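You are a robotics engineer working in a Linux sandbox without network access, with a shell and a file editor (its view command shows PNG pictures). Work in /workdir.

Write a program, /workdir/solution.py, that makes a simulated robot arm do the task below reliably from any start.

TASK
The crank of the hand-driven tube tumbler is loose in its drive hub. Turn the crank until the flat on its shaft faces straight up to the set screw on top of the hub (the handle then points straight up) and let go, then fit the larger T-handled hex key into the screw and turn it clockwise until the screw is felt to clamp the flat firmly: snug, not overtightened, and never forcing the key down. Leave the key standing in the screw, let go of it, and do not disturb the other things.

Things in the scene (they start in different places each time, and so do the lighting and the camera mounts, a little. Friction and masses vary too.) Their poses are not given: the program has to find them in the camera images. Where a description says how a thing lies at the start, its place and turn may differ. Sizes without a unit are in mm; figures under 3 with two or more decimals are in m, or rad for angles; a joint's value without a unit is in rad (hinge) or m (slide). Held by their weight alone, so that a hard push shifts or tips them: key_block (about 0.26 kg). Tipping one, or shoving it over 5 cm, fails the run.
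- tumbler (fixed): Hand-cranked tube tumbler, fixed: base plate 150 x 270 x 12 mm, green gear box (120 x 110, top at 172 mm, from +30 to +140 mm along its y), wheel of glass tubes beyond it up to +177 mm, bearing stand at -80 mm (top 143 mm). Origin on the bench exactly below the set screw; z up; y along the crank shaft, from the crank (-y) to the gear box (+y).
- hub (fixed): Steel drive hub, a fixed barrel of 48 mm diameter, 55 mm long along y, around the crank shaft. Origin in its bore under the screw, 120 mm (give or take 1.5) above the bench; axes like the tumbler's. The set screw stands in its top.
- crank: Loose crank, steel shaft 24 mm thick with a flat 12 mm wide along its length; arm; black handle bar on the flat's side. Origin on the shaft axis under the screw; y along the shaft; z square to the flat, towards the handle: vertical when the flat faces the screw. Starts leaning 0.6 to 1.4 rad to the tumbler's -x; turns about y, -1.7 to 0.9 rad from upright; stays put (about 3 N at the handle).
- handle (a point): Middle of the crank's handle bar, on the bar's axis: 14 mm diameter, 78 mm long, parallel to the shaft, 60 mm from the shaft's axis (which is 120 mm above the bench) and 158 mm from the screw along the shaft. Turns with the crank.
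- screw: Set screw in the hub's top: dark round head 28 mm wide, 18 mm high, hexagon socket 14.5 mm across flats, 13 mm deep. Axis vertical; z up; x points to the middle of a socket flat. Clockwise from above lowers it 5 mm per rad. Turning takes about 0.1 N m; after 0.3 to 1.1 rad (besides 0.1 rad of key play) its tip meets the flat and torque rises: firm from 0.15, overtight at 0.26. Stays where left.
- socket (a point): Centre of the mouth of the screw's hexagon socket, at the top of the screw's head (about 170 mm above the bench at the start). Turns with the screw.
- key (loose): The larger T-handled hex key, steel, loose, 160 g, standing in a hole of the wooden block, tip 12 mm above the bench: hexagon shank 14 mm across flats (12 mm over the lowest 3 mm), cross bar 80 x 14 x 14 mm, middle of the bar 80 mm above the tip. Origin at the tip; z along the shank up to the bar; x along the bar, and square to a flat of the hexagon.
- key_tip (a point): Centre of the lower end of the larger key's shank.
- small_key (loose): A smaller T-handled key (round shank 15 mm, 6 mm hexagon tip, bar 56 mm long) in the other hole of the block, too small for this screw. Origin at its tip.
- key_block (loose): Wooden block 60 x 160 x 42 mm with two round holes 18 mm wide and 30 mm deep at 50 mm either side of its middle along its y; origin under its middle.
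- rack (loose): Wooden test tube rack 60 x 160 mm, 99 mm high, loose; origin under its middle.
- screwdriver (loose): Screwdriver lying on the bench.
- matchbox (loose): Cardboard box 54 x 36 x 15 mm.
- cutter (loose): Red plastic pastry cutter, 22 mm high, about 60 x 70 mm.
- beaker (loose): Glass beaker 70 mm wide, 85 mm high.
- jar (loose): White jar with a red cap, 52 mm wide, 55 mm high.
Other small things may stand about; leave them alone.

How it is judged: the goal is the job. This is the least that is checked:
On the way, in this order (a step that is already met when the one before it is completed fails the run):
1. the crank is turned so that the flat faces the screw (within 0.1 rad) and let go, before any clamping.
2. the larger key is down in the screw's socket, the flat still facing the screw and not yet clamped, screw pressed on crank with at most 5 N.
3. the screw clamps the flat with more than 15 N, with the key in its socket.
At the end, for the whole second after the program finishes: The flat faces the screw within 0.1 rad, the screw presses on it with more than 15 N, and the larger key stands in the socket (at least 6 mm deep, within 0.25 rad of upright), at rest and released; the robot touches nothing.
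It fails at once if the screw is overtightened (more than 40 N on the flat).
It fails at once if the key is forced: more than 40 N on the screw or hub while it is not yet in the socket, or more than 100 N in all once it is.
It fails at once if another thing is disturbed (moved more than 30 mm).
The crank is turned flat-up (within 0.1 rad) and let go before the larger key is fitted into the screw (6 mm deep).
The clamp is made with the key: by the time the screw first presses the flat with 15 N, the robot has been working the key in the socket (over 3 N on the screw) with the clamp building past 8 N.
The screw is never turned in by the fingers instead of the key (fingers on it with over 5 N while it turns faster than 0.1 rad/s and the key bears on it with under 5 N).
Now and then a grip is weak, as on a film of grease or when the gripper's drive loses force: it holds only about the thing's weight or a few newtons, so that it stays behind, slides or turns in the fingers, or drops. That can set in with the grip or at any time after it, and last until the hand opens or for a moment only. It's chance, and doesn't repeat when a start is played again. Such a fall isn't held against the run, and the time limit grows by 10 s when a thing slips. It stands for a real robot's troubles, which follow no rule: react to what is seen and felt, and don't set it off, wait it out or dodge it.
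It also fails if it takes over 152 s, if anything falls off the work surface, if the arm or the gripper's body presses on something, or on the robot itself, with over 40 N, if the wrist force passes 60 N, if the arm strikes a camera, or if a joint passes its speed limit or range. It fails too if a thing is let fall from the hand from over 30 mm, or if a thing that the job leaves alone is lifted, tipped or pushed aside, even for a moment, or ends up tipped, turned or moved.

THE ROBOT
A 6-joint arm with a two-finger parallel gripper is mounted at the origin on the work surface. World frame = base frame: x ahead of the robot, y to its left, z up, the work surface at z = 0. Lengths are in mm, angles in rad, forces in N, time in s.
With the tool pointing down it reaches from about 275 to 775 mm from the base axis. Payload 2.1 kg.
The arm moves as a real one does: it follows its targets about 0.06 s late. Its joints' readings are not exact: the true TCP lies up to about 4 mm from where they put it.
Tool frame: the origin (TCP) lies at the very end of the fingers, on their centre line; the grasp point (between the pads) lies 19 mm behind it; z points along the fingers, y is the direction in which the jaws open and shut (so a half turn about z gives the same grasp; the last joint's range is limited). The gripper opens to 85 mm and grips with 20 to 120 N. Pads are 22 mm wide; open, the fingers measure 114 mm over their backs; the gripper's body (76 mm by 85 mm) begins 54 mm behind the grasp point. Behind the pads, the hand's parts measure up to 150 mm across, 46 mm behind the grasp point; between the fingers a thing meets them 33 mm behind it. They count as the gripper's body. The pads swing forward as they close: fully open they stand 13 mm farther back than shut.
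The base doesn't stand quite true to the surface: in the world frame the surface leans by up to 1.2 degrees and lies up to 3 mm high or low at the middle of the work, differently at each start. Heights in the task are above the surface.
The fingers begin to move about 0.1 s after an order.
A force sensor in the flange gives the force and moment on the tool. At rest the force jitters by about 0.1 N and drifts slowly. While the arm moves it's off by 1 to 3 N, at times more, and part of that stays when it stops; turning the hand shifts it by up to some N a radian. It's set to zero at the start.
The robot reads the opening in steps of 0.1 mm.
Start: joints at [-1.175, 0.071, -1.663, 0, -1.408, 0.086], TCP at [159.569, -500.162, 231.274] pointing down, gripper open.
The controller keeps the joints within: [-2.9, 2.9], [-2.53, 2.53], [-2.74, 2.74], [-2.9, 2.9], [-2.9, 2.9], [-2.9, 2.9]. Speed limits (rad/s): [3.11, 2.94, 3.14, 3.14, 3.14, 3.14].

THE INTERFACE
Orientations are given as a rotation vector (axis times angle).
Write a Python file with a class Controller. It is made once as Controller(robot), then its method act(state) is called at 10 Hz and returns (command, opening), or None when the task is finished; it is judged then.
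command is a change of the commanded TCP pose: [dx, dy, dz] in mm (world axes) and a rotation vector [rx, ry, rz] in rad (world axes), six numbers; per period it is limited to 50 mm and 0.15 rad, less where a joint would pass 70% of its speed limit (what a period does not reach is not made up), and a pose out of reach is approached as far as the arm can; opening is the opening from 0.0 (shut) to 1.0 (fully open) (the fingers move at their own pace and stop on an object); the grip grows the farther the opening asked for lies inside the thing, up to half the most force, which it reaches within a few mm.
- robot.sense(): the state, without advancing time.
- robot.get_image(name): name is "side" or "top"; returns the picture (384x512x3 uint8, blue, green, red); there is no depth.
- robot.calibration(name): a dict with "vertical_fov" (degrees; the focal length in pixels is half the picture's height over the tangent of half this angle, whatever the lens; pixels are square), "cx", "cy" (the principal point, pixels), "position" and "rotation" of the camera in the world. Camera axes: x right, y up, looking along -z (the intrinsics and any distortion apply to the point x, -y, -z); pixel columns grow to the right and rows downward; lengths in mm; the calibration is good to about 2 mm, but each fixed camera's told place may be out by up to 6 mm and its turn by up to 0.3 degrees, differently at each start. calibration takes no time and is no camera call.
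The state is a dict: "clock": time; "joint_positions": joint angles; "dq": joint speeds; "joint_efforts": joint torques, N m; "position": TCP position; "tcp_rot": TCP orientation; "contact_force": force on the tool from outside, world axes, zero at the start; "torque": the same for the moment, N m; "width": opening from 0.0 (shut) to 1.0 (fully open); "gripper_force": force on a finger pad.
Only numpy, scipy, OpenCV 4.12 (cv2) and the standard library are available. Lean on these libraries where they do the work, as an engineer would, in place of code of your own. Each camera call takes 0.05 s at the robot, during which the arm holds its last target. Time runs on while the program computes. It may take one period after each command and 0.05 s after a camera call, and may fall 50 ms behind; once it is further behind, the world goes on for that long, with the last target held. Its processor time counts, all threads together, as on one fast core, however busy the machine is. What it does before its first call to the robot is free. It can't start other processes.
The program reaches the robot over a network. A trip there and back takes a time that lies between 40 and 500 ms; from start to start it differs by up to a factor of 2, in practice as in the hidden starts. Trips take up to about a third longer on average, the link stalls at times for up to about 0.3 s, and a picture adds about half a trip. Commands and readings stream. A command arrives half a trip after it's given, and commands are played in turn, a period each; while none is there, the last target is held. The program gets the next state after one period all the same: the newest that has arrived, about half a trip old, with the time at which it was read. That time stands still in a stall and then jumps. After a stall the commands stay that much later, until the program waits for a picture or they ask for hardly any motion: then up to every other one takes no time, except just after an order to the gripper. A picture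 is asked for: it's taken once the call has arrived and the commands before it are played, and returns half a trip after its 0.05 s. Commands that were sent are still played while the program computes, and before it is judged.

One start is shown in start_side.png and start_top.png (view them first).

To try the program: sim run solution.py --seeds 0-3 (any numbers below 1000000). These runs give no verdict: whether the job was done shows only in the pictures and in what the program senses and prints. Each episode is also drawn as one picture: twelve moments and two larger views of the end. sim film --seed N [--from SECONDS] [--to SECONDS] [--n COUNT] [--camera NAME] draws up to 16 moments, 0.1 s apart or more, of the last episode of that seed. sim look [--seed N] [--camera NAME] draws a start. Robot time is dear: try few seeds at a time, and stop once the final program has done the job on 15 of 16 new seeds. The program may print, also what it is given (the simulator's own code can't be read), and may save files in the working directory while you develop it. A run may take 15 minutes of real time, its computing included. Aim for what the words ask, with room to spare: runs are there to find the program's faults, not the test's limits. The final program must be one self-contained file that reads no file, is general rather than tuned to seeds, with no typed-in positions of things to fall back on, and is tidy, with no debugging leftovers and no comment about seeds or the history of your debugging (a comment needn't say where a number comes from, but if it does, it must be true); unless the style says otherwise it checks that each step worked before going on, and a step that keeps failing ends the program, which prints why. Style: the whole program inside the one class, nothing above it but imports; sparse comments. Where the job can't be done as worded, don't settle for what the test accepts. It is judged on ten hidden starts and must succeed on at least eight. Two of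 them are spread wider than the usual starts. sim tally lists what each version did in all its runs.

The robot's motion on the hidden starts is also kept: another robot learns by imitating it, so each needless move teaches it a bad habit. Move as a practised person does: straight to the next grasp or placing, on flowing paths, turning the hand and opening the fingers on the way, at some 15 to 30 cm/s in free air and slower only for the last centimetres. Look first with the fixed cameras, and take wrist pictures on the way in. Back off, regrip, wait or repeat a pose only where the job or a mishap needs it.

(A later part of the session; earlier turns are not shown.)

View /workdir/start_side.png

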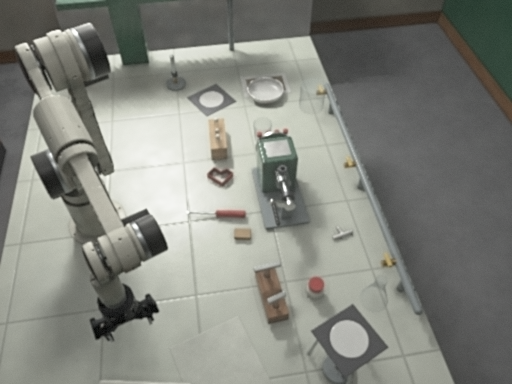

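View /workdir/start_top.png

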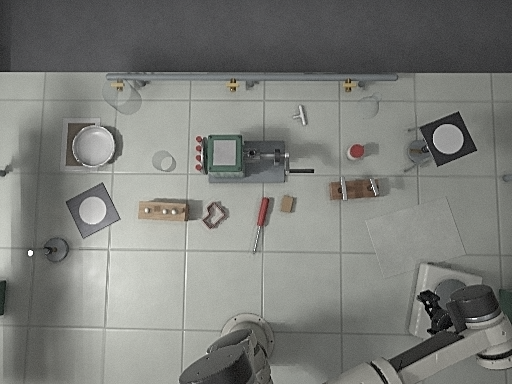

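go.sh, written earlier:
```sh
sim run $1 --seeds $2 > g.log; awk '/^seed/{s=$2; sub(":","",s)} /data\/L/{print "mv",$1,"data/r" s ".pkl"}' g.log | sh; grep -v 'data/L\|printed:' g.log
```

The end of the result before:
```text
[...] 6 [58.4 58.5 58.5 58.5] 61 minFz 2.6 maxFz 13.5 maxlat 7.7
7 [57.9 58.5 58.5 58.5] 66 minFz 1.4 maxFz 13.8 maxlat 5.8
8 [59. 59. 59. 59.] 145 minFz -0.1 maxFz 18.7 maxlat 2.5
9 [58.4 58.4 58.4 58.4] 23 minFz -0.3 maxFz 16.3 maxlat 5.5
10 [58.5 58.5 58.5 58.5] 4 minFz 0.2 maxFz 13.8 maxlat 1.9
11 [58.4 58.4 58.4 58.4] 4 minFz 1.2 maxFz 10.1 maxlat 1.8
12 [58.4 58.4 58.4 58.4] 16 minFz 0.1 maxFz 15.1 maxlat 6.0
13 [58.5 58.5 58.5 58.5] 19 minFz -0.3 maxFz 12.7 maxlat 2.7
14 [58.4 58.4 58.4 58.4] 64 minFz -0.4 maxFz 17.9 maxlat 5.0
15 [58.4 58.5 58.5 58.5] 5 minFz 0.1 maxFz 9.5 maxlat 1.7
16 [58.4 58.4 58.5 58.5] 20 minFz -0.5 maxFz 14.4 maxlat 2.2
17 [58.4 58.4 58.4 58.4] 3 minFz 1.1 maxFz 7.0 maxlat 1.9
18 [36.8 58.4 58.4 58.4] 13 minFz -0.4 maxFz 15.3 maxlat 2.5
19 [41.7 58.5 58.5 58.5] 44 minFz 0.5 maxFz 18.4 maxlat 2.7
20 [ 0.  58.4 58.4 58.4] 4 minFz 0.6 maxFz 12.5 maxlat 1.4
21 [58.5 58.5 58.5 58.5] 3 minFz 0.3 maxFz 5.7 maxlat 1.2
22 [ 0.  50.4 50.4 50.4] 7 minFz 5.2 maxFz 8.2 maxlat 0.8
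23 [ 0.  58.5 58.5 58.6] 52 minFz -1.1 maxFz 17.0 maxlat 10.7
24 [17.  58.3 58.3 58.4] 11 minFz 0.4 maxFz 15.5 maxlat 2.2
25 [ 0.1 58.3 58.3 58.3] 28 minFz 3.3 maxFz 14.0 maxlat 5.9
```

```bash
cd /workdir; python3 - <<'E'
s=open('ctl.py').read()
def rep(a,b):
    global s
    assert s.count(a)==1,(a,s.count(a));s=s.replace(a,b)
def sec(a,b,t):
    global s
    s=s[:s.index(a)]+t+s[s.index(b):]
rep("FIRM = 50  ","FIRM = 55.5")
s=s.replace("Slip","Mishap")
rep("        pass\n\n    def __init__",'        """Trouble that a fresh grip on the key may cure."""\n\n    def __init__')
rep("raise self.Mishap\n",'raise self.Mishap("the grip has weakened")\n')
sec("    def run","    def turn_crank",'''    def run(self):
        self.target, self.attitude = self.at, self.hand
        self.yaw, self.gap = self.hand_yaw, 85
        out_of_view = self.at
        lean = self.survey()
        for _ in range(3):
            felt_upright = yield from self.turn_crank(lean)
            yield from self.grasp_key()
            lean = self.find_lean(self.look("top"))
            print('lean after',lean,felt_upright) #D
            if felt_upright if lean is None else abs(lean) < 0.06:
                break
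            print("The crank is not upright; turning it again.")
            yield from self.release()
            if lean is None:
                yield from self.travel(self.arch(out_of_view, 245))
                lean = self.survey()
        else:
            raise RuntimeError("the crank does not end up upright")

        for attempt in range(6):
            try:
                yield from self.confirm_grip()
                if self.key_in == "stand":
                    yield from self.carry_key()
                if self.key_in == "air":
                    yield from self.find_socket()
                if self.key_in == "mouth":
                    yield from self.seat_key()
                yield from self.sink_key()
                yield from self.tighten()
                break
            except self.Mishap as why:
                if attempt == 5 or self.clock > 125:
                    raise RuntimeError(f"{why}, and fresh grips have not helped")
                print(f"Gripping the key again: {why}.")
                print(self.tag,self.key_in,'%.1f %.1f %.0f'%(self.clock,self.width,self.pinch)) #D
                yield from self.recover()
        yield from self.let_go()

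''')
rep('''            turned = lean * self.ease(t)
            rolled = min(6 * abs(turned), 5.5)  # the handle rolls along the pads
            yield self.step(grip(lean - turned) + [0, 0, rolled])
        yield from self.hold(2)
        self.tag='rel'
        yield from self.release()
''','''            angle = lean * (1 - self.ease(t))
            rolled = 8.5 * max(lean - max(angle, 0.45), 0)  # the handle rolls along the pads
            yield self.step(grip(angle) + [0, 0, rolled])
        yield from self.hold(3)
        still_held = self.width < 15.5 and self.pinch > 1
        self.tag='rel'
        yield from self.release()
        return still_held
''')
rep("width=14.4","width=15");rep("push / 8","push / 12")
rep('''        self.key_in, self.key_grip, self.hole_depth = "stand", self.target, 30
''','''        self.key_in, self.stand, self.hole_depth = "stand", (self.target, self.yaw), 30
''')
sec("        self.phase, pushes = 0.0","        self.middle = self.at[:2] + self.side",'''        self.phase, pushes, sliding = 0.0, [0] * 12, True
        while self.at[2] > self.touch_level - 1.7 and np.percentile(pushes[-12:], 30) < 0.8:
            radius = min(0.3 + self.phase, 1.2 + 0.12 * self.phase)
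            if radius > 8.5:
                raise self.Mishap("the socket was not found")
            self.phase += min(1.0 / radius, 0.6)
            yield self.step([*(start + radius * self.rot(self.phase)[:, 0]), self.press(6 if self.resting else 12)])
            sideways = np.linalg.norm(self.side_force())
            pushes.append(sideways - 0.3 * max(self.force[2], 3))
            sliding = sliding and self.force[2] > 2 and sideways < 1.6
            if sliding and self.at[2] < self.touch_level - 1.3:
                raise self.Mishap("the key slides up between the fingers")
''')
s=s.replace("side_force(0.28)","side_force()");rep("side_force(self, lever)","side_force(self, lever=0.28)")
rep("range(300):\n            if self.at[2] < self.touch","range(220):\n            if self.at[2] < self.touch")
rep('''            raise RuntimeError("the key does not drop into the socket")''','''            self.key_in = "air"
            raise self.Mishap("the key does not drop into the socket")''')
rep('RuntimeError("the key does not reach the bottom','self.Mishap("the key does not reach the bottom')
rep('''            if self.yaw < start - 1.7:''','''            if self.hand_yaw < start - 0.35 and np.median(torques[-8:]) < 0.055:
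                self.key_in = "air"
                raise self.Mishap("the key does not drive the screw")
            if self.yaw < start - 1.7:''')
sec("    def recover","    def lower_key",'''    def let_go(self):
        self.tag='open'
        yield from self.release()
        yield from self.travel([self.target + [0, 0, 55]])
        clear = yield from self.until(lambda: abs(self.at[2] - self.target[2]) < 2 and self.width > 30)
        if not clear or np.linalg.norm(self.side_force()) > 2:
            raise RuntimeError("the hand did not come free of the key")

    # Recovery

    def recover(self):
        """Brings the key to rest where it stands by itself, opens the hand and grips afresh."""
        self.tag='recover'
        self.holding = False
        if self.key_in == "air":
            yield from self.set_down()
            self.key_in = "stand"
        else:
            if self.key_in == "socket":
                self.slip_yaw, self.yaw = self.yaw, self.hand_yaw + 0.02
            else:
                self.key_in = "air"
            for _ in range(10 if self.tilt else 1):
                self.tilt_towards(0)
                yield self.step([*self.middle, self.target[2]])
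            yield from self.release(24)
        yield from self.shut()
        yield from self.until(lambda: self.width > 17, 8)

    def set_down(self):
        """Leaves the key in its hole if it is still there, else stands it on the block or the gear box."""
        grip, yaw = self.stand
        lifted = np.linalg.norm(self.target - grip)
        over_stand = np.linalg.norm(self.at[:2] - grip[:2]) < 5
        if lifted > min(12, self.hole_depth + 4):
            if over_stand:
                yield from self.arrive()
            if lifted < self.hole_depth - 4:
                yield from self.lower_key(grip[2] + 12)
            elif self.width > 9:
                flats = [self.place(xy, z) + [0, 0, self.TIP] for xy, z in ((self.block_xy, 42), (self.lid_xy, 172))]
                flat = min(flats, key=lambda p: np.linalg.norm(p[:2] - self.target[:2]))
                yield from self.travel(self.arch(flat + [0, 0, 22], max(self.target[2], flat[2] + 34)))
                yield from self.arrive()
                yield from self.lower_key(flat[2] - 8)
                if self.width > 9:
                    grip, yaw = self.stand = flat, self.yaw
                    self.hole_depth = 0
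        if self.width > 9:
            yield from self.release(24)
            yield from self.travel([grip])
        elif over_stand:
            yield from self.release()
            yield from self.travel(self.arch(grip, self.target[2]), yaw)
        else:
            raise RuntimeError("the key has fallen from the hand")

''')
rep("lambda: self.width > 17, 6","lambda: self.width > 17, 8")
open('ctl.py','w').write(s)
s=open('vis.py').read()
rep("values, sigma):","values, sigma, outlier=np.inf):");rep("miss) < 16","miss) < outlier")
rep("[0.8, 0.6])","[0.8, 0.6], outlier=16)");rep("[1.2, 2.5])","[1.2, 2.5], outlier=16)")
open('vis.py','w').write(s)
E
python3 mk.py; python3 emu.py "{25:('crank',13,30,999),26:('carry',2,18,14),27:('carry',12,15.7,5),22:('carry',24,14.6,999),9:('turn',62,14.0,999),28:('carry',5,18,10)}"; sh go.sh emu_dev.py 9,22,25-28; for i in 9 22 25 26 27 28; do python3 sm.py $i $i; done
```

```text
seed 9: ran (50.8 s, 0.53 s of it while the program computed)
  peaks : {'wrist_N': 17.66, 'joint_speed': 0.41}
    felt 1.20 [1.  0.1] z 136 w 14.1 push 6.87 [7.  3.5]
    lean after -0.01999999999999924 True
    touch [ 0.1 -0.2 -2. ]
    r 2.8 mouth [-1.7  0.2] -1.9
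    turned 0.45
    seat [ -3.    0.3 -15. ] depth 13.0
    Gripping the key again: the grip has weakened.
    turn socket 39.1 13.4 40
    The grip is weak; gripping again.
    seat [ -3.4   1.8 -19.2] depth 17.3
    Screw snug at 0.18 N m.
    run 0.075 E 0.204 turn 0.20
seed 22: ran (149.62 s, 0.52 s of it while the program computed)
  peaks : {'wrist_N': 23.99, 'joint_speed': 0.44}
    felt -2.00 [1.   0.07] z 129 w 18.6 push -1.95 [-2.5 -1. ]
    lean after 0.020000000000000795 True
    Gripping the key again: the grip has weakened.
    carry air 17.4 14.2 14
    The grip is weak; gripping again.
    touch [ 0.2 -0.1  2.2]
    Gripping the key again: the socket was not found.
    search air 62.4 12.6 60
    touch [ 0.2 -0.2  1.7]
    Gripping the key again: the socket was not found.
    search air 104.8 12.6 60
    touch [ 0.2 -0.2  1.7]
    Stopped: the socket was not found, and fresh grips have not helped
seed 25: ran (57.91 s, 0.47 s of it while the program computed)
  peaks : {'wrist_N': 28.35, 'joint_speed': 0.28}
    felt 1.24 [ 1.   -0.07] z 143 w 15.6 push 3.32 [-3.5 -1.5]
    lean after 0.11000000000000087 False
    The crank is not upright; turning it again.
    felt -1.09 [ 1.   -0.07] z 180 w 16.7 push -2.59 [-3.5 -1.5]
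    lean after -0.009999999999999232 True
    touch [ 0.2 -0.2 -1. ]
    r 2.8 mouth [ 0.8 -0.1] -1.1
    turned 0.67
    seat [  1.5  -1.3 -11.2] depth 10.1
    Screw snug at 0.21 N m.
    run 0.100 E 0.223 turn 1.22
seed 26: ran (52.15 s, 0.53 s of it while the program computed)
  peaks : {'wrist_N': 15.47, 'joint_speed': 0.35}
    felt 1.72 [1.   0.08] z 156 w 16.8 push 2.09 [-6.  3.]
    lean after 0.010000000000000786 True
    Gripping the key again: the grip has weakened.
    carry air 15.7 18.0 0
    touch [ 0.3 -0.2 -3.4]
    r 2.5 mouth [-0.5  2.2] -1.8
    turned 0.51
    seat [ -0.1   2.1 -16.7] depth 13.2
    Screw snug at 0.20 N m.
    run 0.096 E 0.228 turn 1.04
seed 27: ran (48.26 s, 0.47 s of it while the program computed)
  peaks : {'wrist_N': 25.03, 'joint_speed': 0.43}
    felt -2.88 [ 1.   -0.07] z 142 w 20.1 push -3.02 [ 4. -4.]
    lean after -0.009999999999999232 True
    Gripping the key again: the grip has weakened.
    carry air 15.6 15.6 3
    touch [ 0.2 -0.2  0.5]
    r 1.6 mouth [-0.  -0.7] -1.8
    caught
    turned -0.05
    seat [  0.1  -1.6 -11.8] depth 12.3
    Screw snug at 0.19 N m.
    run 0.100 E 0.213 turn 0.43
seed 28: ran (43.43 s, 0.48 s of it while the program computed)
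  peaks : {'wrist_N': 16.58, 'joint_speed': 0.47}
    felt -1.62 [ 0.98 -0.18] z 153 w 16.3 push -6.40 [-3.  3.]
    lean after -0.01999999999999924 True
    Gripping the key again: the grip has weakened.
    carry air 15.1 15.5 6
    touch [ 0.1 -0.1  1.4]
    r 3.0 mouth [-0.7 -1.8] -2.4
    turned 0.00
    seat [ -1.6  -2.6 -11.6] depth 13.0
    Screw snug at 0.20 N m.
    run 0.107 E 0.243 turn 1.01
seed 9 drawn, picture: /workdir/pics/film_81_9.png
seed 22 drawn, picture: /workdir/pics/film_81_22.png
seed 25 drawn, picture: /workdir/pics/film_81_25.png
seed 26 drawn, picture: /workdir/pics/film_81_26.png
seed 27 drawn, picture: /workdir/pics/film_81_27.png
seed 28 drawn, picture: /workdir/pics/film_81_28.png
6 run
9 close 2.2s/1N crank 2.3s/17N kclose 1.2s/5N down 3.9s/1N search 2.8s/16N align 3.8s/11N sink 3.7s/6N turn 9.9s/15N recover 4.5s/6N | Mz 0.194 E 0.213 depth 12.0 alignMz 0.03
22 close 2.3s/13N crank 2.4s/25N kclose 1.3s/6N recover 29.1s/20N down 7.3s/2N search 88.9s/17N
25 close 4.2s/5N crank 3.2s/27N kclose 2.9s/11N down 3.8s/3N search 2.9s/16N align 5.7s/12N sink 2.2s/5N turn 8.0s/13N | Mz 0.209 E 0.246 depth 9.6 alignMz 0.04
26 close 2.3s/7N crank 1.9s/14N kclose 1.2s/5N recover 5.6s/5N down 4.4s/2N search 2.1s/17N align 4.6s/13N sink 3.7s/6N turn 8.3s/10N | Mz 0.233 E 0.264 depth 12.7 alignMz 0.02
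27 close 2.1s/20N crank 2.2s/23N kclose 1.2s/4N recover 11.0s/28N down 3.3s/3N search 0.6s/3N align 3.6s/11N sink 3.2s/7N turn 3.8s/16N | Mz 0.202 E 0.229 depth 12.1 alignMz 0.10
28 close 2.1s/13N crank 1.9s/17N kclose 1.3s/3N recover 3.7s/5N down 2.4s/1N search 3.3s/18N align 1.2s/8N sink 3.1s/6N turn 7.4s/14N | Mz 0.205 E 0.247 depth 12.5 alignMz 0.04
```

```bash
cd /workdir; sed -i "s/l\['tag'\]=='kclose' and l\['gripper_force'\]>5/l['tag']=='carry'/" gl.py; python3 gl.py 22 | head -50;python3 gl.py 27 | head -30; sim film --seed 22 --from 23.5 --to 31 --n 6 --camera side
```

View /workdir/pics/film_81_22.png

```text
seed 22
14.0 16.2 1 carry [516. 362.  78.] [5.  3.  9.9]
14.7 12.7 60 carry [516. 362.  78.] [ 5.   3.2 10.3]
17.4 14.2 14 recover [635. 185. 298.] [ 6.8  4.4 -0.4]
17.5 14.6 10 recover [651. 162. 297.] [ 5.9  3.  -0.8]
24.9 18.2 0 recover [674. 186. 237.] [-0.1  0.2  1.9]
25.0 24.0 0 recover [673. 186. 236.] [-0.2 -0.2  2. ]
25.3 21.7 0 recover [673. 186. 239.] [-0.1 -0.6  2.1]
25.4 19.3 0 recover [673. 186. 239.] [-0.2  0.   1.8]
25.5 16.9 0 recover [673. 186. 239.] [-0.1 -0.   2. ]
25.6 14.4 13 recover [673. 186. 239.] [0.2 0.2 3.7]
25.7 12.8 54 recover [673. 186. 239.] [-0.9  0.8  4.8]
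25.8 12.7 59 recover [673. 186. 239.] [-0.5  0.1  2.6]
26.0 14.2 14 recover [673. 186. 239.] [-0.  -0.4  1.1]
27.4 19.0 0 recover [673. 186. 239.] [-0.1 -0.3  2. ]
27.5 24.0 0 recover [673. 186. 239.] [ 0.  -0.4  1.9]
27.7 21.7 0 recover [673. 186. 239.] [-0.2 -0.2  2.2]
27.8 19.2 0 recover [673. 186. 239.] [ 0.3 -0.1  2.1]
27.9 16.7 0 recover [673. 186. 239.] [ 0.4 -0.3  1.8]
28.0 14.5 11 recover [673. 186. 239.] [-0.  -0.3  3.4]
28.1 12.8 53 recover [673. 186. 239.] [-0.5 -0.2  5. ]
28.2 12.6 60 recover [673. 186. 240.] [-0.1 -0.5  2.8]
28.8 12.6 60 carry [673. 186. 240.] [-0.4 -0.2  2.4]
30.5 12.6 59 down [677. 122. 245.] [0. 0. 0.]
32.8 12.6 60 search [677. 121. 239.] [-0.9 -0.3  4.7]
62.4 12.6 60 recover [671. 115. 239.] [-0.6  0.9  6.2]
69.6 16.1 0 recover [673. 186. 239.] [ 0.3 -0.1  2.3]
69.7 24.0 0 recover [673. 186. 238.] [-0.4 -0.2  1.7]
70.0 21.7 0 recover [673. 186. 239.] [ 0.1 -0.6  1.8]
70.1 19.3 0 recover [673. 186. 239.] [-0.1 -0.6  1.8]
70.2 16.9 0 recover [673. 186. 239.] [-0.2 -1.   1.7]
70.3 14.5 11 recover [673. 186. 239.] [-0.3 -0.1  2.9]
70.4 12.8 54 recover [673. 186. 239.] [-0.8 -1.1  4.8]
70.5 12.6 59 recover [673. 186. 239.] [-0.3 -0.8  3.1]
71.1 12.6 59 carry [673. 186. 239.] [-0.2 -0.8  3.1]
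72.8 12.6 59 down [677. 122. 245.] [0. 0. 0.]
75.2 12.6 60 search [677. 121. 239.] [-1.  -0.5  4.8]
104.8 12.6 60 recover [670. 116. 238.] [-0.9  1.1  5.4]
112.4 23.4 0 recover [673. 186. 237.] [ 0.1 -0.1  2.4]
112.5 24.0 0 recover [673. 186. 237.] [-0.1 -0.1  2. ]
112.8 21.5 0 recover [673. 186. 239.] [-0.  -0.3  1.7]
112.9 19.0 0 recover [673. 186. 239.] [ 0.6 -0.1  1.7]
113.0 16.6 0 recover [673. 186. 239.] [ 0.6 -0.5  2. ]
113.1 14.3 14 recover [673. 186. 239.] [ 0.2 -0.3  1.6]
113.2 12.7 56 recover [673. 186. 239.] [ 0.2 -0.8  1.8]
113.8 12.6 59 carry [673. 186. 239.] [ 0.3 -0.1 -0.1]
115.6 12.6 59 down [677. 122. 245.] [0. 0. 0.]
118.2 12.6 60 search [677. 121. 239.] [0.1 0.8 3.6]
seed 27
13.2 17.7 0 carry [ 445. -260.   76.] [-1.   4.5  8.5]
14.0 12.9 60 carry [ 445. -260.   76.] [-1.   4.3  8.2]
15.6 15.6 3 recover [ 445. -260.  181.] [-2.6  2.7 -1.6]
16.1 12.9 55 recover [ 471. -198.  287.] [-1.1  4.6  0.2]
16.2 12.8 61 recover [ 475. -190.  290.] [-1.5  3.7 -0.9]
25.8 21.2 0 recover [ 448. -211.  106.] [ 0.6 -0.7  2.4]
25.9 24.0 0 recover [ 447. -211.  104.] [0.3 0.  1.6]
26.2 21.6 0 recover [ 446. -210.  106.] [ 0.2 -0.5  1.6]
26.3 19.0 0 recover [ 447. -210.  106.] [-0.5 -0.2  1.8]
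26.4 16.6 0 recover [ 447. -210.  106.] [ 0.1 -0.7  1.8]
26.5 14.5 17 recover [ 447. -210.  106.] [-0.1 -0.6  2.4]
26.6 12.9 58 carry [ 447. -210.  106.] [-0.5  0.2  1.2]
30.2 12.9 58 down [596. 117. 247.] [0. 0. 0.]
33.5 12.9 59 search [596. 117. 238.] [-0.6 -0.5  2.9]
34.1 12.9 59 align [596. 117. 236.] [-0.7 -1.8  0.6]
37.7 12.9 60 sink [596. 115. 233.] [-1.9  2.8  6.3]
40.9 12.9 60 turn [596. 115. 226.] [-1.1  0.6  6.2]
44.7 12.9 60 open [597. 115. 224.] [-1.2 -0.8  5.4]
45.4 21.2 0 open [597. 115. 224.] [-0.6 -0.4  0.6]
45.5 34.6 0 open [597. 115. 224.] [-0.4 -0.7  1.5]
45.6 36.0 0 open [597. 115. 224.] [-0.3 -0.8  0.6]
picture: /workdir/pics/part_0_22.png
```

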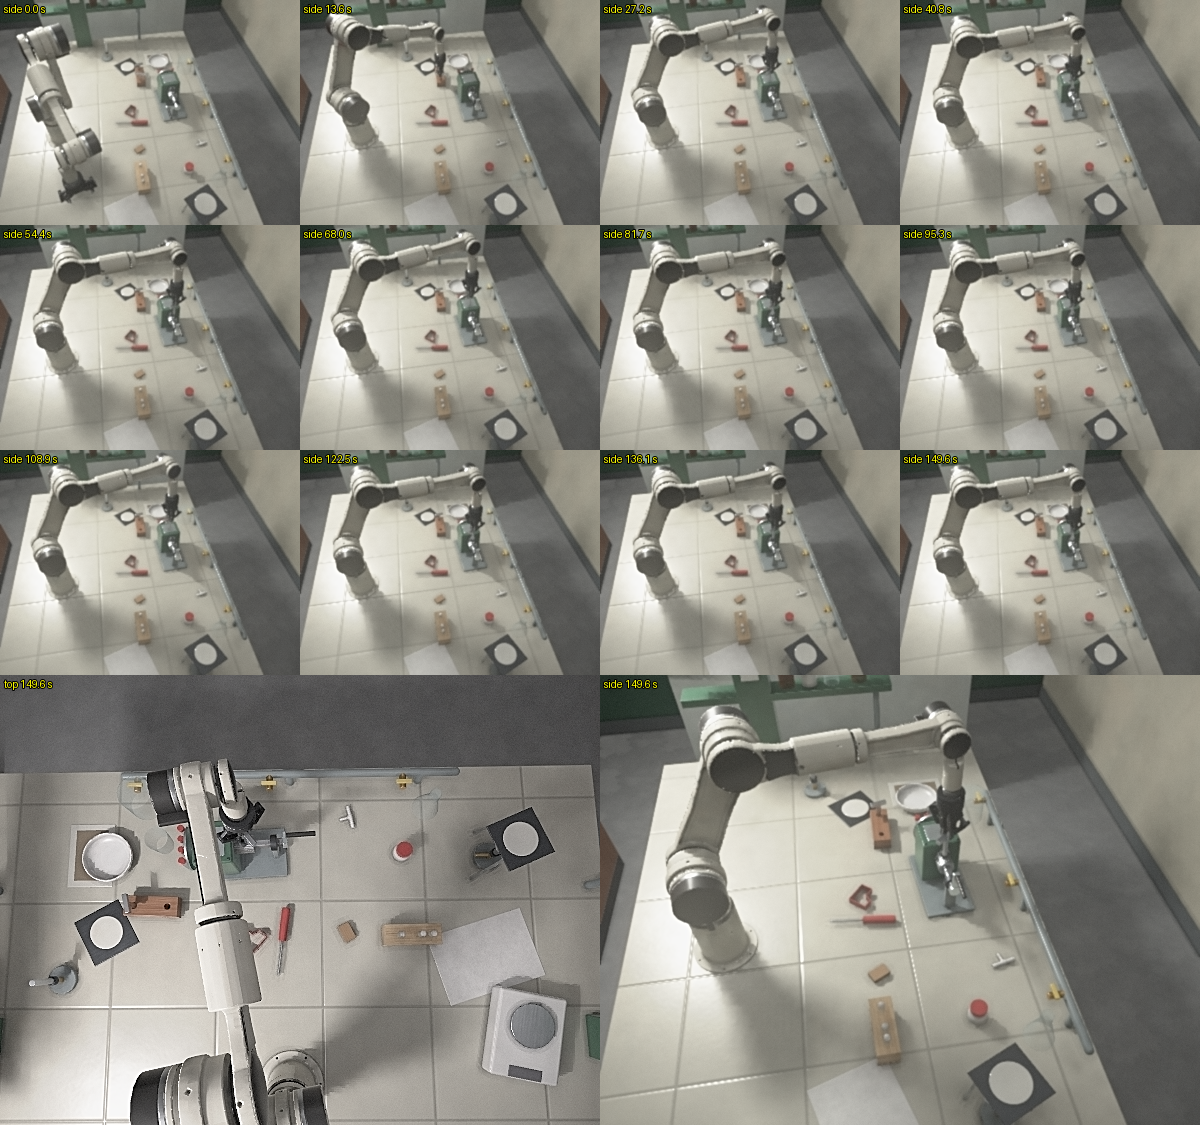

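```bash
cd /workdir; cat > t7.py <<'E'
from t1 import *
import dev,sys
ims=[]
for i in eval(sys.argv[1]):
    log,pics,v=L(i);a=[l for l in log if l['tag'] in('align','sink','turn')][12:]
    if a:
        A=np.vstack([np.c_[np.eye(2),-l['raw'][1:3]] for l in a]);y=np.concatenate([l['position'][:2]+np.array([-l['torque'][1],l['torque'][0]])/.28/3-v['mouth'][:2] for l in a])
        c=np.linalg.lstsq(A,y)[0].round(1)
    else:c=None
    print(i,c,'key',v['key_xy'].round(),'%.2f'%v['key_yaw'],'screw',v['screw_xy'].round(),'dz %.1f'%(v['touch_level']-v['mouth'][2]),'w %.1f'%(85*[l for l in log if l['tag']=='down'][0]['width']))
    if i in(8,22,19,13,14,5):
        r=Rb({'cal':{p[0]:p[3] for p in pics},'im':{p[0]:[p[2]] for p in pics[:2]}});r.sense=lambda:log[0];w=dev._C(r);top=w.look('top')
        im=top(w.grid(np.arange(-60,60,.25),np.arange(-60,60,.25))@w.rot(v['key_yaw']).T+v['key_xy'],98).copy()*1.3
        for u in(212,268):
            for vv in(80,400):cv2.circle(im,(u,vv),2,(0,255,0),-1)
        ims.append(im)
if ims:cv2.imwrite('pics/a.png',grid(ims,3).clip(0,255).astype('u1'))
E
python3 t7.py "range(5,29)"
```

View /workdir/pics/a.png

View /workdir/pics/part_0_22.png

```text
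5 [-2.   2.8 -0.6] key [494. 328.] 0.72 screw [663.  37.] dz -4.6 w 13.0
6 [-1.2  0.1 -0.8] key [441. 424.] 0.32 screw [520. -40.] dz -4.0 w 13.0
7 [-1.5 -0.8 -3. ] key [ 424. -461.] -0.13 screw [563. -34.] dz -1.2 w 12.8
8 [-2.9  2.8 -5. ] key [455. 388.] -0.35 screw [623. -41.] dz -1.4 w 12.9
9 [-2.1  1.   1.3] key [ 353. -300.] 0.62 screw [703. -46.] dz -2.0 w 12.9
10 [-0.7  2.2  1.4] key [ 460. -143.] 0.43 screw [713.  81.] dz -1.2 w 12.9
11 [-1.6 -1.2 -0.1] key [347. 371.] -0.67 screw [552.  80.] dz 2.2 w 12.5
12 [-1.8  0.9 -1.4] key [432. 322.] 0.24 screw [621. 103.] dz 4.6 w 12.7
13 [-1.  -0.5 -2.9] key [397. 189.] 0.32 screw [665. -27.] dz -5.5 w 13.0
14 [-0.3 -1.7  1.3] key [406. 239.] -0.30 screw [608.  48.] dz 3.2 w 12.8
15 [-1.9 -1.3 -0.5] key [399. 327.] 0.31 screw [592. 140.] dz -1.4 w 12.9
16 [-1.6  1.7 -0.8] key [451. 331.] 0.45 screw [643. -13.] dz 1.2 w 12.9
17 [-1.5  0.2 -2.1] key [425. 312.] 0.20 screw [626.  15.] dz -3.8 w 13.1
18 [-1.1  0.3  1.4] key [326. 382.] 0.46 screw [556.   9.] dz 2.5 w 12.9
19 [-0.4 -2.5  1.3] key [548. 425.] -0.19 screw [707. 111.] dz -3.2 w 13.1
20 [-1.6 -0.6 -0.7] key [340. 277.] -0.36 screw [690. -45.] dz 0.9 w 12.8
21 [-1.1 -0.7  0.5] key [524. 317.] -0.51 screw [648.   0.] dz -0.9 w 12.8
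22 None key [516. 362.] -0.39 screw [678. 120.] dz 1.7 w 12.6
23 [-1.5  3.5  0.9] key [ 388. -236.] 0.05 screw [681. -44.] dz 0.0 w 13.0
24 [-0.6 -0.6  0.9] key [ 466. -398.] 0.26 screw [522. -29.] dz -0.9 w 12.9
25 [-0. -1. -1.] key [387. 279.] 0.28 screw [670. -98.] dz -1.0 w 12.8
26 [-0.6  2.2 -0.2] key [ 408. -149.] 0.45 screw [712.  43.] dz -3.4 w 12.8
27 [-1.7 -2.9 -2.2] key [ 451. -264.] -0.43 screw [603. 114.] dz 0.5 w 12.9
28 [-1.6 -2.7 -0.3] key [464. 255.] 0.05 screw [599.  13.] dz 1.4 w 13.0
```

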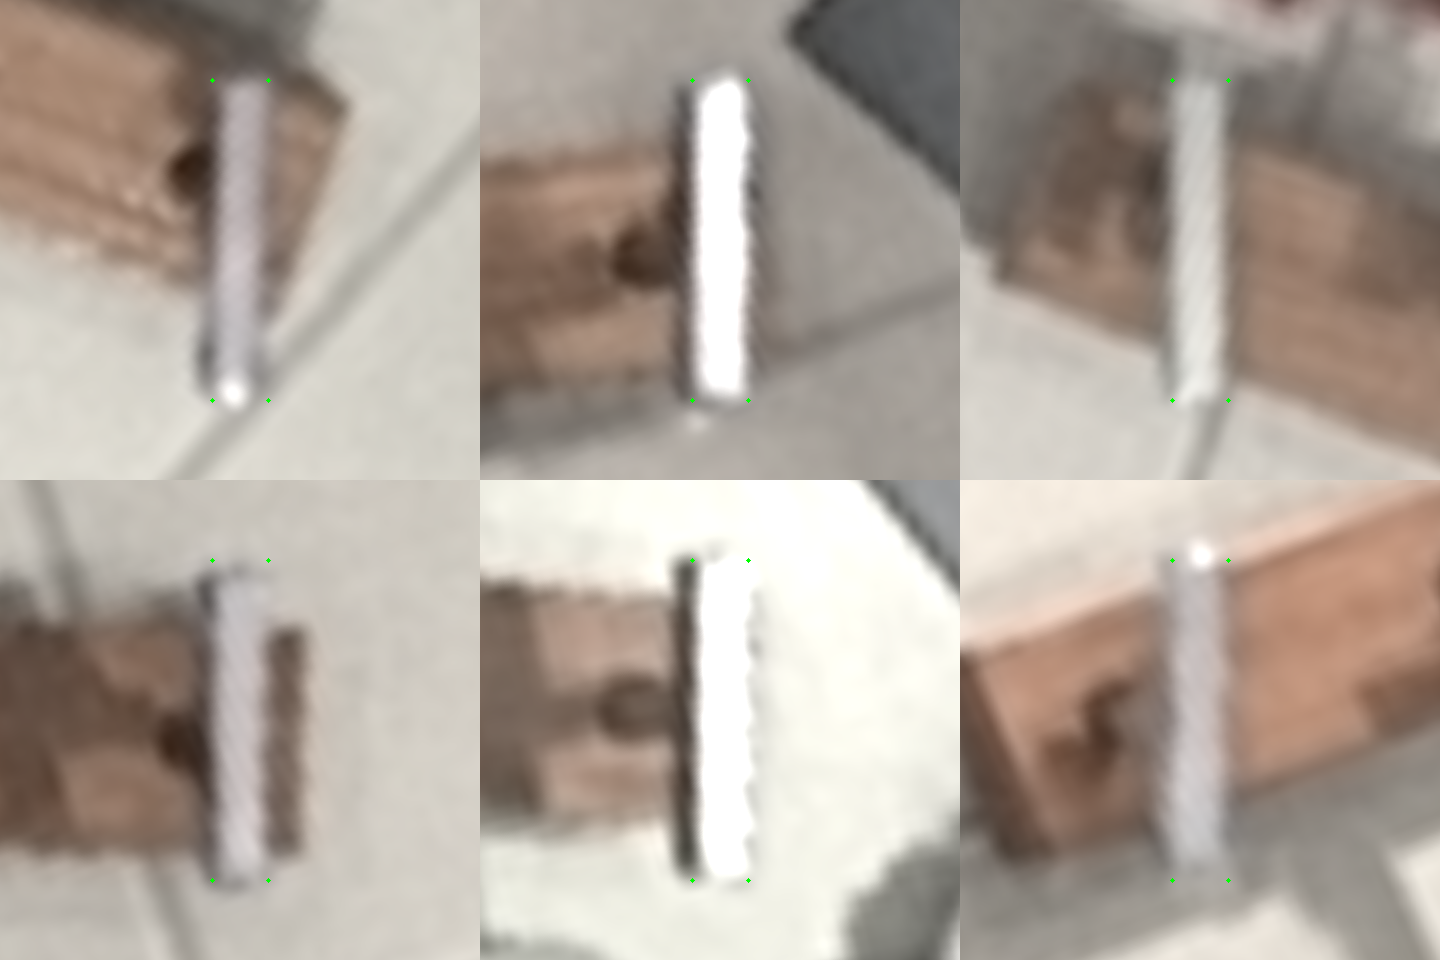

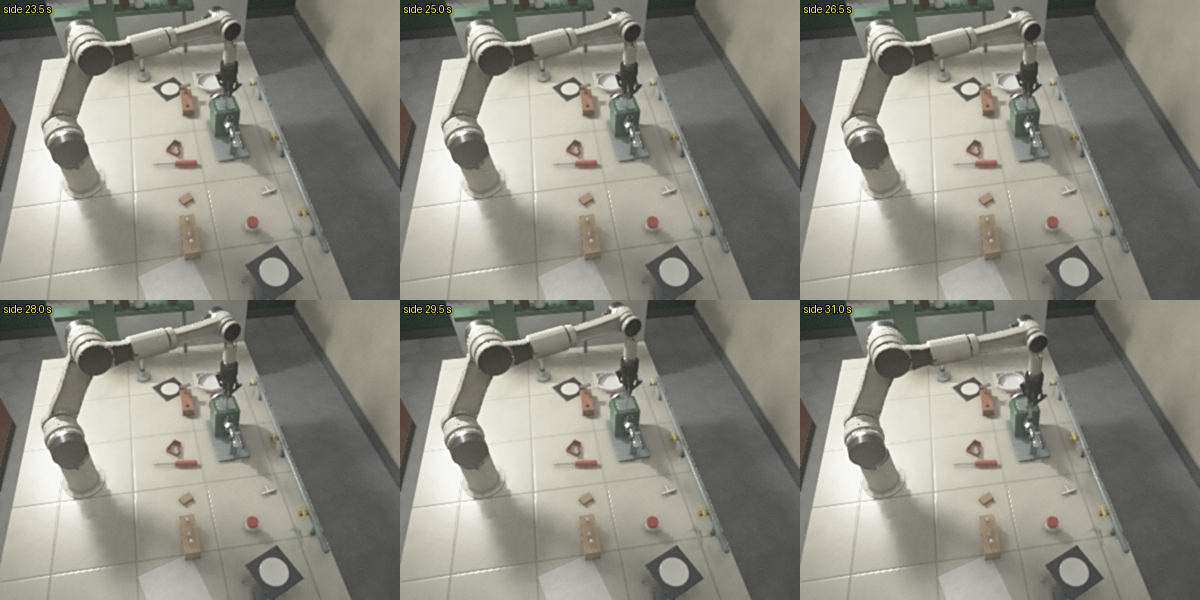

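```bash
cd /workdir; python3 - <<'E'
from util import *
ims=[]
for i,k in((22,0),(22,1),(8,0)):
    log,_,v=L(i);a=[l for l in log if l['tag']=='search'][296*k:296*(k+1)];im=np.full((600,600,3),255,'u1')
    for l in a:
        p=(l['position'][:2]-v['mouth'][:2])*30+300;f=np.array([-l['torque'][1],l['torque'][0]])/.28
        c=cv2.applyColorMap(np.uint8([[np.clip(l['contact_force'][2]/14*255,0,255)]]),cv2.COLORMAP_JET)[0,0].tolist()
        cv2.circle(im,tuple(p.astype(int)),5,c,-1);cv2.line(im,tuple(p.astype(int)),tuple((p+f*8).astype(int)),(0,0,0))
    ims.append(im)
cv2.imwrite('pics/a.png',grid(ims,3))
E
python3 pl.py 22 search
```

View /workdir/pics/a.png

View /workdir/pics/p22.png

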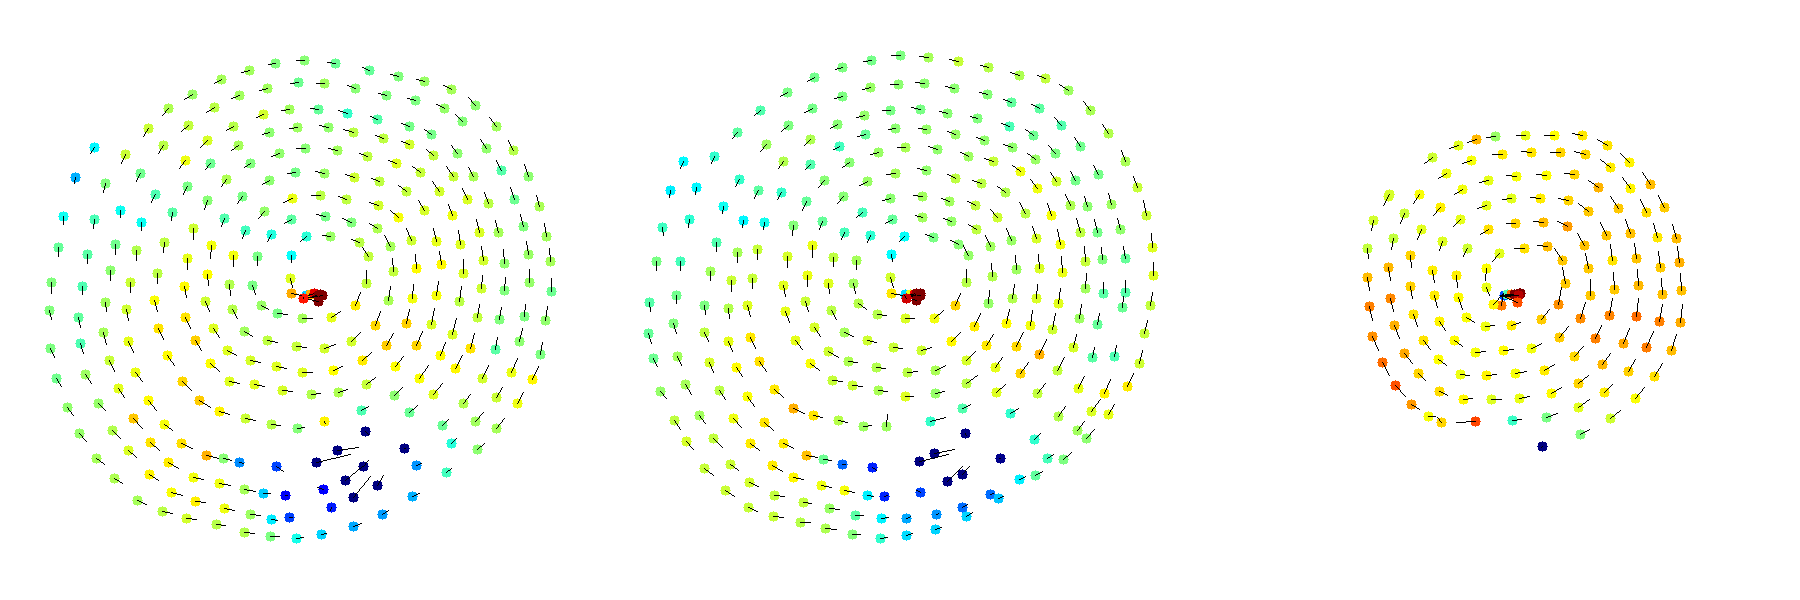

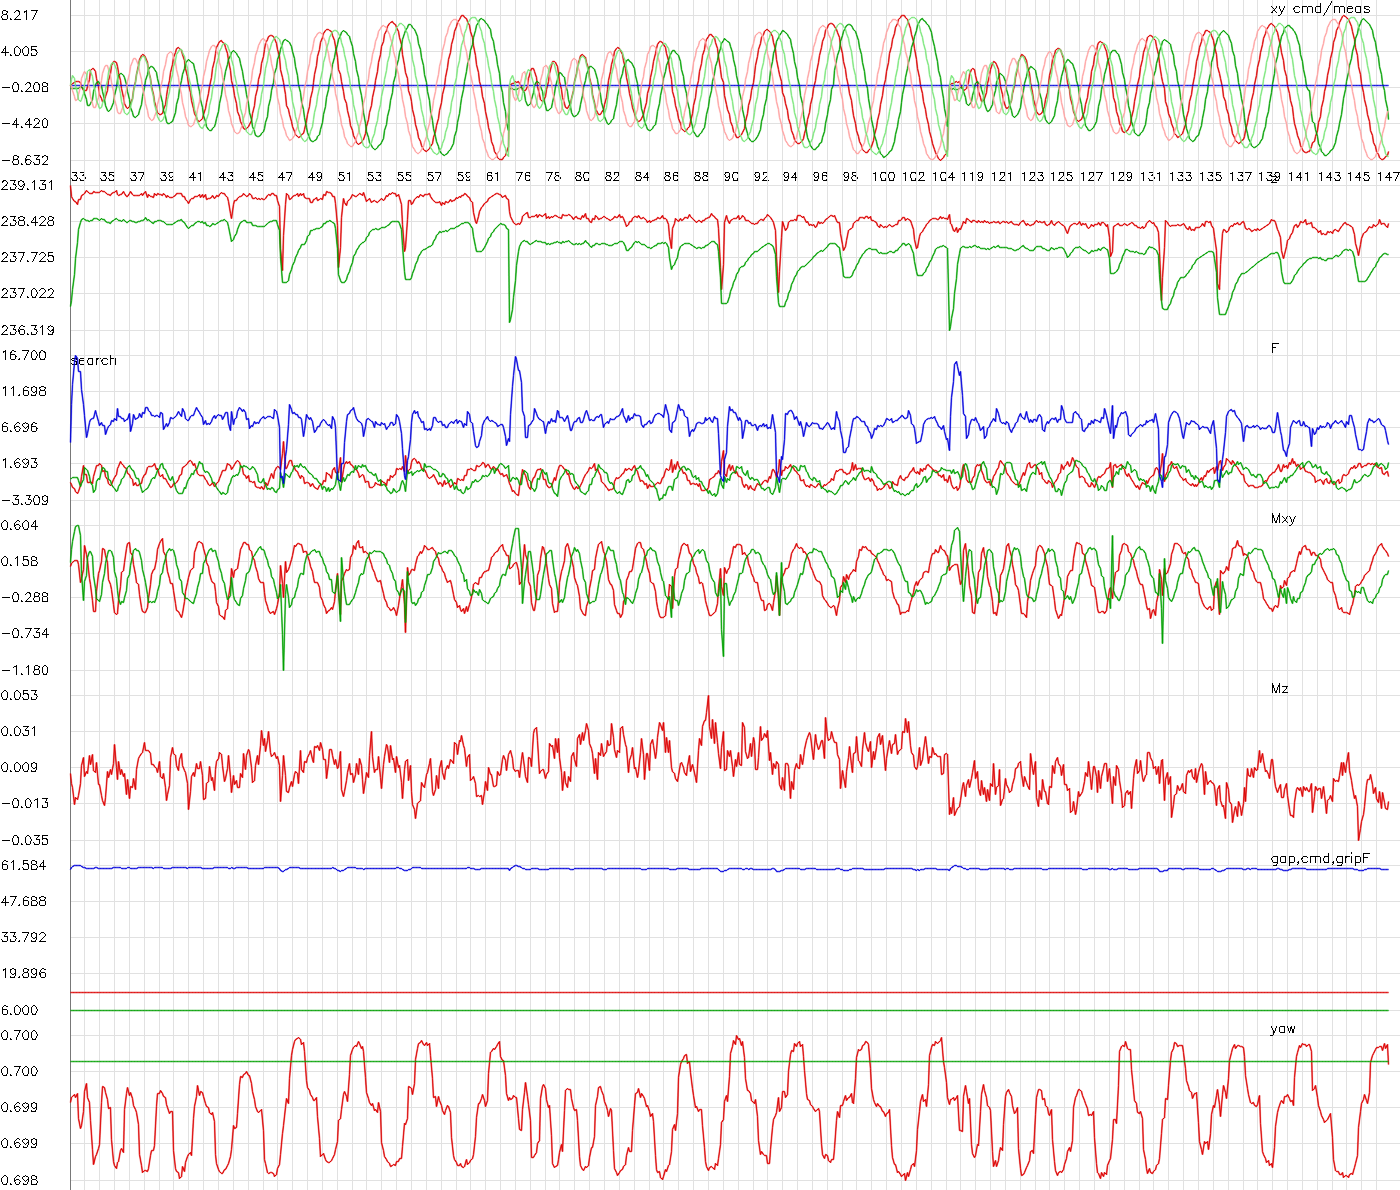

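```bash
cd /workdir; python3 - <<'E'
s=open('ctl.py').read()
def rep(a,b):
    global s
    assert s.count(a)==1,(a,s.count(a));s=s.replace(a,b)
def sec(a,b,t):
    global s
    s=s[:s.index(a)]+t+s[s.index(b):]
sec("        start, self.touch_level =","        self.middle = self.at[:2] + self.side",'''        centre, self.touch_level = self.target[:2], self.at[2]
        angle, pushes, sliding = 0.0, [0] * 12, True
        while self.at[2] > self.touch_level - 1.9 and np.percentile(pushes[-12:], 30) < 0.8:
            radius = min(0.3 + angle, max(1.2 + 0.12 * angle, 0.4 + 0.17 * angle))
            if radius > 10 or len(pushes) > 400:
                raise self.Mishap("the socket was not found")
            way = centre + radius * self.rot(angle)[:, 0] - self.target[:2]
            if np.linalg.norm(way) < 1.5:
                angle += min(1.0 / radius, 0.6)
            way /= max(np.linalg.norm(way) / 1.5, 1)
            yield self.step([*(self.target[:2] + way), self.press(6 if self.resting else 12)])
            if self.force[2] < 1 and angle > 6:
                centre, angle = self.at[:2] + self.side_force() / 3, 0.0  # the tip dipped here
                print('dip',(centre-self.mouth[:2]).round(1)) #D
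            sideways = np.linalg.norm(self.side_force())
            pushes.append(sideways - 0.3 * max(self.force[2], 3))
            sliding = sliding and self.force[2] > 2 and sideways < 1.6
            if sliding and self.at[2] < self.touch_level - 1.3:
                raise self.Mishap("the key slides up between the fingers")
        self.phase = angle
''')
rep("running + 0.135","running + 0.13");rep("running + 0.11:","running + 0.105:")
rep("self.place(self.screw_xy, 172) + [0, 0, self.TIP - 2]","self.place(self.screw_xy, 170) + [0, 0, self.TIP]")
open('ctl.py','w').write(s)
s=open('vis.py').read()
rep("(39.6, 34.7), 172)","(39.5, 34.6), 176)");rep("plate_side, 172)","plate_side, 176)");rep("evidence < 40","evidence < 90")
open('vis.py','w').write(s)
E
python3 mk.py; sh go.sh dev.py 22,100-106 | grep -v drawn; python3 sm.py 22 22; python3 sm.py 100 106
```

```text
seed 22: ran (55.13 s, 0.47 s of it while the program computed)
  peaks : {'wrist_N': 15.24, 'joint_speed': 0.44}
    felt -0.33 [1.   0.06] z 134 w 15.4 push -1.84 [-2.5 -1. ]
    lean after -0.01999999999999924 True
    touch [ 0.2 -0.1  1.9]
    dip [2.4 6.3]
    r 1.4 mouth [2.1 6.5] -2.3
    turned 0.50
    seat [  4.1   4.1 -11.5] depth 13.4
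    Screw snug at 0.24 N m.
    run 0.125 E 0.255 turn 1.17
seed 100: ran (45.23 s, 0.48 s of it while the program computed)
  peaks : {'wrist_N': 16.68, 'joint_speed': 0.44}
    felt -0.81 [ 0.98 -0.18] z 160 w 14.6 push -4.45 [-2.5 -8.5]
    lean after -0.009999999999999232 True
    touch [ 0.3 -0.2  1.5]
    dip [3.4 2.9]
    r 1.5 mouth [3.5 3.3] -2.3
    turned 0.74
    seat [  3.4   1.1 -11.8] depth 13.3
    Screw snug at 0.19 N m.
    run 0.102 E 0.219 turn 1.16
seed 101: ran (39.67 s, 0.48 s of it while the program computed)
  peaks : {'wrist_N': 13.78, 'joint_speed': 0.46}
    felt -0.69 [1.   0.05] z 167 w 15.7 push -2.78 [ 1.5 -0.5]
    lean after 7.771561172376096e-16 True
    touch [0.1 0.  2.8]
    r 2.9 mouth [-0.7  0.7] -1.0
    turned 0.51
    seat [-1.1 -0.1 -7.3] depth 10.1
    Screw snug at 0.17 N m.
    run 0.111 E 0.226 turn 1.16
seed 102: ran (46.41 s, 0.47 s of it while the program computed)
  peaks : {'wrist_N': 13.8, 'joint_speed': 0.25}
    felt -1.26 [ 1.   -0.08] z 170 w 16.2 push -4.02 [4.5 3.5]
    lean after 7.771561172376096e-16 True
    touch [ 0.2 -0.1 -0.6]
    r 1.4 mouth [-0.6  0.4] -2.0
    turned 0.75
    seat [ -0.5   0.5 -13.4] depth 12.8
    Screw snug at 0.22 N m.
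    run 0.099 E 0.236 turn 1.16
seed 103: ran (39.65 s, 0.45 s of it while the program computed)
  peaks : {'wrist_N': 18.48, 'joint_speed': 0.39}
    felt 0.18 [0.99 0.14] z 161 w 14.4 push 1.75 [ 1.5 10.5]
    lean after -0.009999999999999232 True
    touch [ 0.3 -0.1 -3. ]
    r 1.8 mouth [1.1 1.4] -2.3
    turned 0.42
    seat [  2.7   0.7 -16. ] depth 13.1
    Screw snug at 0.19 N m.
    run 0.095 E 0.209 turn 0.83
seed 104: ran (42.62 s, 0.5 s of it while the program computed)
  peaks : {'wrist_N': 16.21, 'joint_speed': 0.27}
    felt 0.93 [ 0.99 -0.15] z 160 w 15.8 push 3.20 [-5.   1.5]
    felt 0.04 [-0.26  0.97] z 98 w 15.5 push 0.67 [-5.   1.5]
    lean after 0.010000000000000786 True
    touch [ 0.1  0.  -3.9]
    dip [1.6 0.5]
    r 1.5 mouth [0.6 0.8] -2.0
    caught
    turned -0.07
    seat [  1.3   0.6 -14. ] depth 10.1
    Screw snug at 0.18 N m.
    run 0.111 E 0.226 turn 0.91
seed 105: ran (40.63 s, 0.5 s of it while the program computed)
  peaks : {'wrist_N': 14.65, 'joint_speed': 0.42}
    felt -0.61 [ 1.   -0.01] z 159 w 15.2 push -3.36 [ 8.5 11. ]
    lean after 7.771561172376096e-16 True
    touch [ 0.2 -0.2  0.6]
    dip [-1.6  0.9]
    r 1.9 mouth [-1.6  0.9] -2.0
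    turned 0.56
    seat [ -1.7   1.7 -12.5] depth 13.0
    Screw snug at 0.19 N m.
    run 0.081 E 0.212 turn 1.18
seed 106: ran (44.51 s, 0.53 s of it while the program computed)
  peaks : {'wrist_N': 19.94, 'joint_speed': 0.29}
    felt -0.26 [ 1.   -0.02] z 145 w 13.9 push -2.16 [ 1.  -2.5]
    lean after 7.771561172376096e-16 True
    touch [ 0.1 -0.  -1.1]
    dip [-1.4  2.8]
    r 0.9 mouth [-1.8  2.1] -1.9
    turned 0.48
    seat [ -1.    2.4 -14.3] depth 13.2
    Screw snug at 0.17 N m.
    run 0.099 E 0.218 turn 0.87
8 run
22 close 2.3s/2N crank 2.3s/10N kclose 1.3s/5N down 2.1s/1N search 16.6s/17N align 3.8s/12N sink 2.9s/8N turn 8.1s/12N | Mz 0.235 E 0.255 depth 12.6 alignMz 0.04
100 close 1.9s/2N crank 1.8s/12N kclose 1.3s/6N down 2.2s/1N search 8.6s/18N align 5.2s/10N sink 2.8s/8N turn 6.6s/14N | Mz 0.196 E 0.219 depth 12.8 alignMz 0.02
101 close 2.2s/4N crank 1.6s/10N kclose 1.3s/3N down 2.0s/2N search 3.1s/15N align 4.5s/15N sink 1.6s/5N turn 7.8s/14N | Mz 0.192 E 0.238 depth 9.8 alignMz 0.02
102 close 2.3s/9N crank 1.6s/14N kclose 1.3s/4N down 3.9s/2N search 0.4s/9N align 6.4s/11N sink 3.5s/6N turn 9.3s/14N | Mz 0.221 E 0.243 depth 12.2 alignMz 0.01
103 close 2.0s/1N crank 1.8s/17N kclose 1.2s/6N down 3.9s/3N search 1.0s/20N align 4.1s/12N sink 3.0s/7N turn 6.3s/14N | Mz 0.190 E 0.221 depth 12.6 alignMz 0.01
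104 close 2.2s/6N crank 1.8s/14N kclose 2.8s/7N down 4.4s/2N search 2.8s/17N align 2.1s/6N sink 1.9s/6N turn 7.1s/18N | Mz 0.188 E 0.234 depth 9.6 alignMz 0.10
105 close 2.0s/4N crank 1.8s/15N kclose 1.3s/4N down 2.6s/1N search 1.1s/16N align 5.0s/11N sink 3.1s/5N turn 7.6s/15N | Mz 0.189 E 0.214 depth 12.6 alignMz 0.02
106 close 2.3s/1N crank 2.1s/16N kclose 1.3s/6N down 3.2s/1N search 4.6s/21N align 4.0s/14N sink 3.6s/8N turn 7.0s/14N | Mz 0.181 E 0.235 depth 12.8 alignMz 0.03
```

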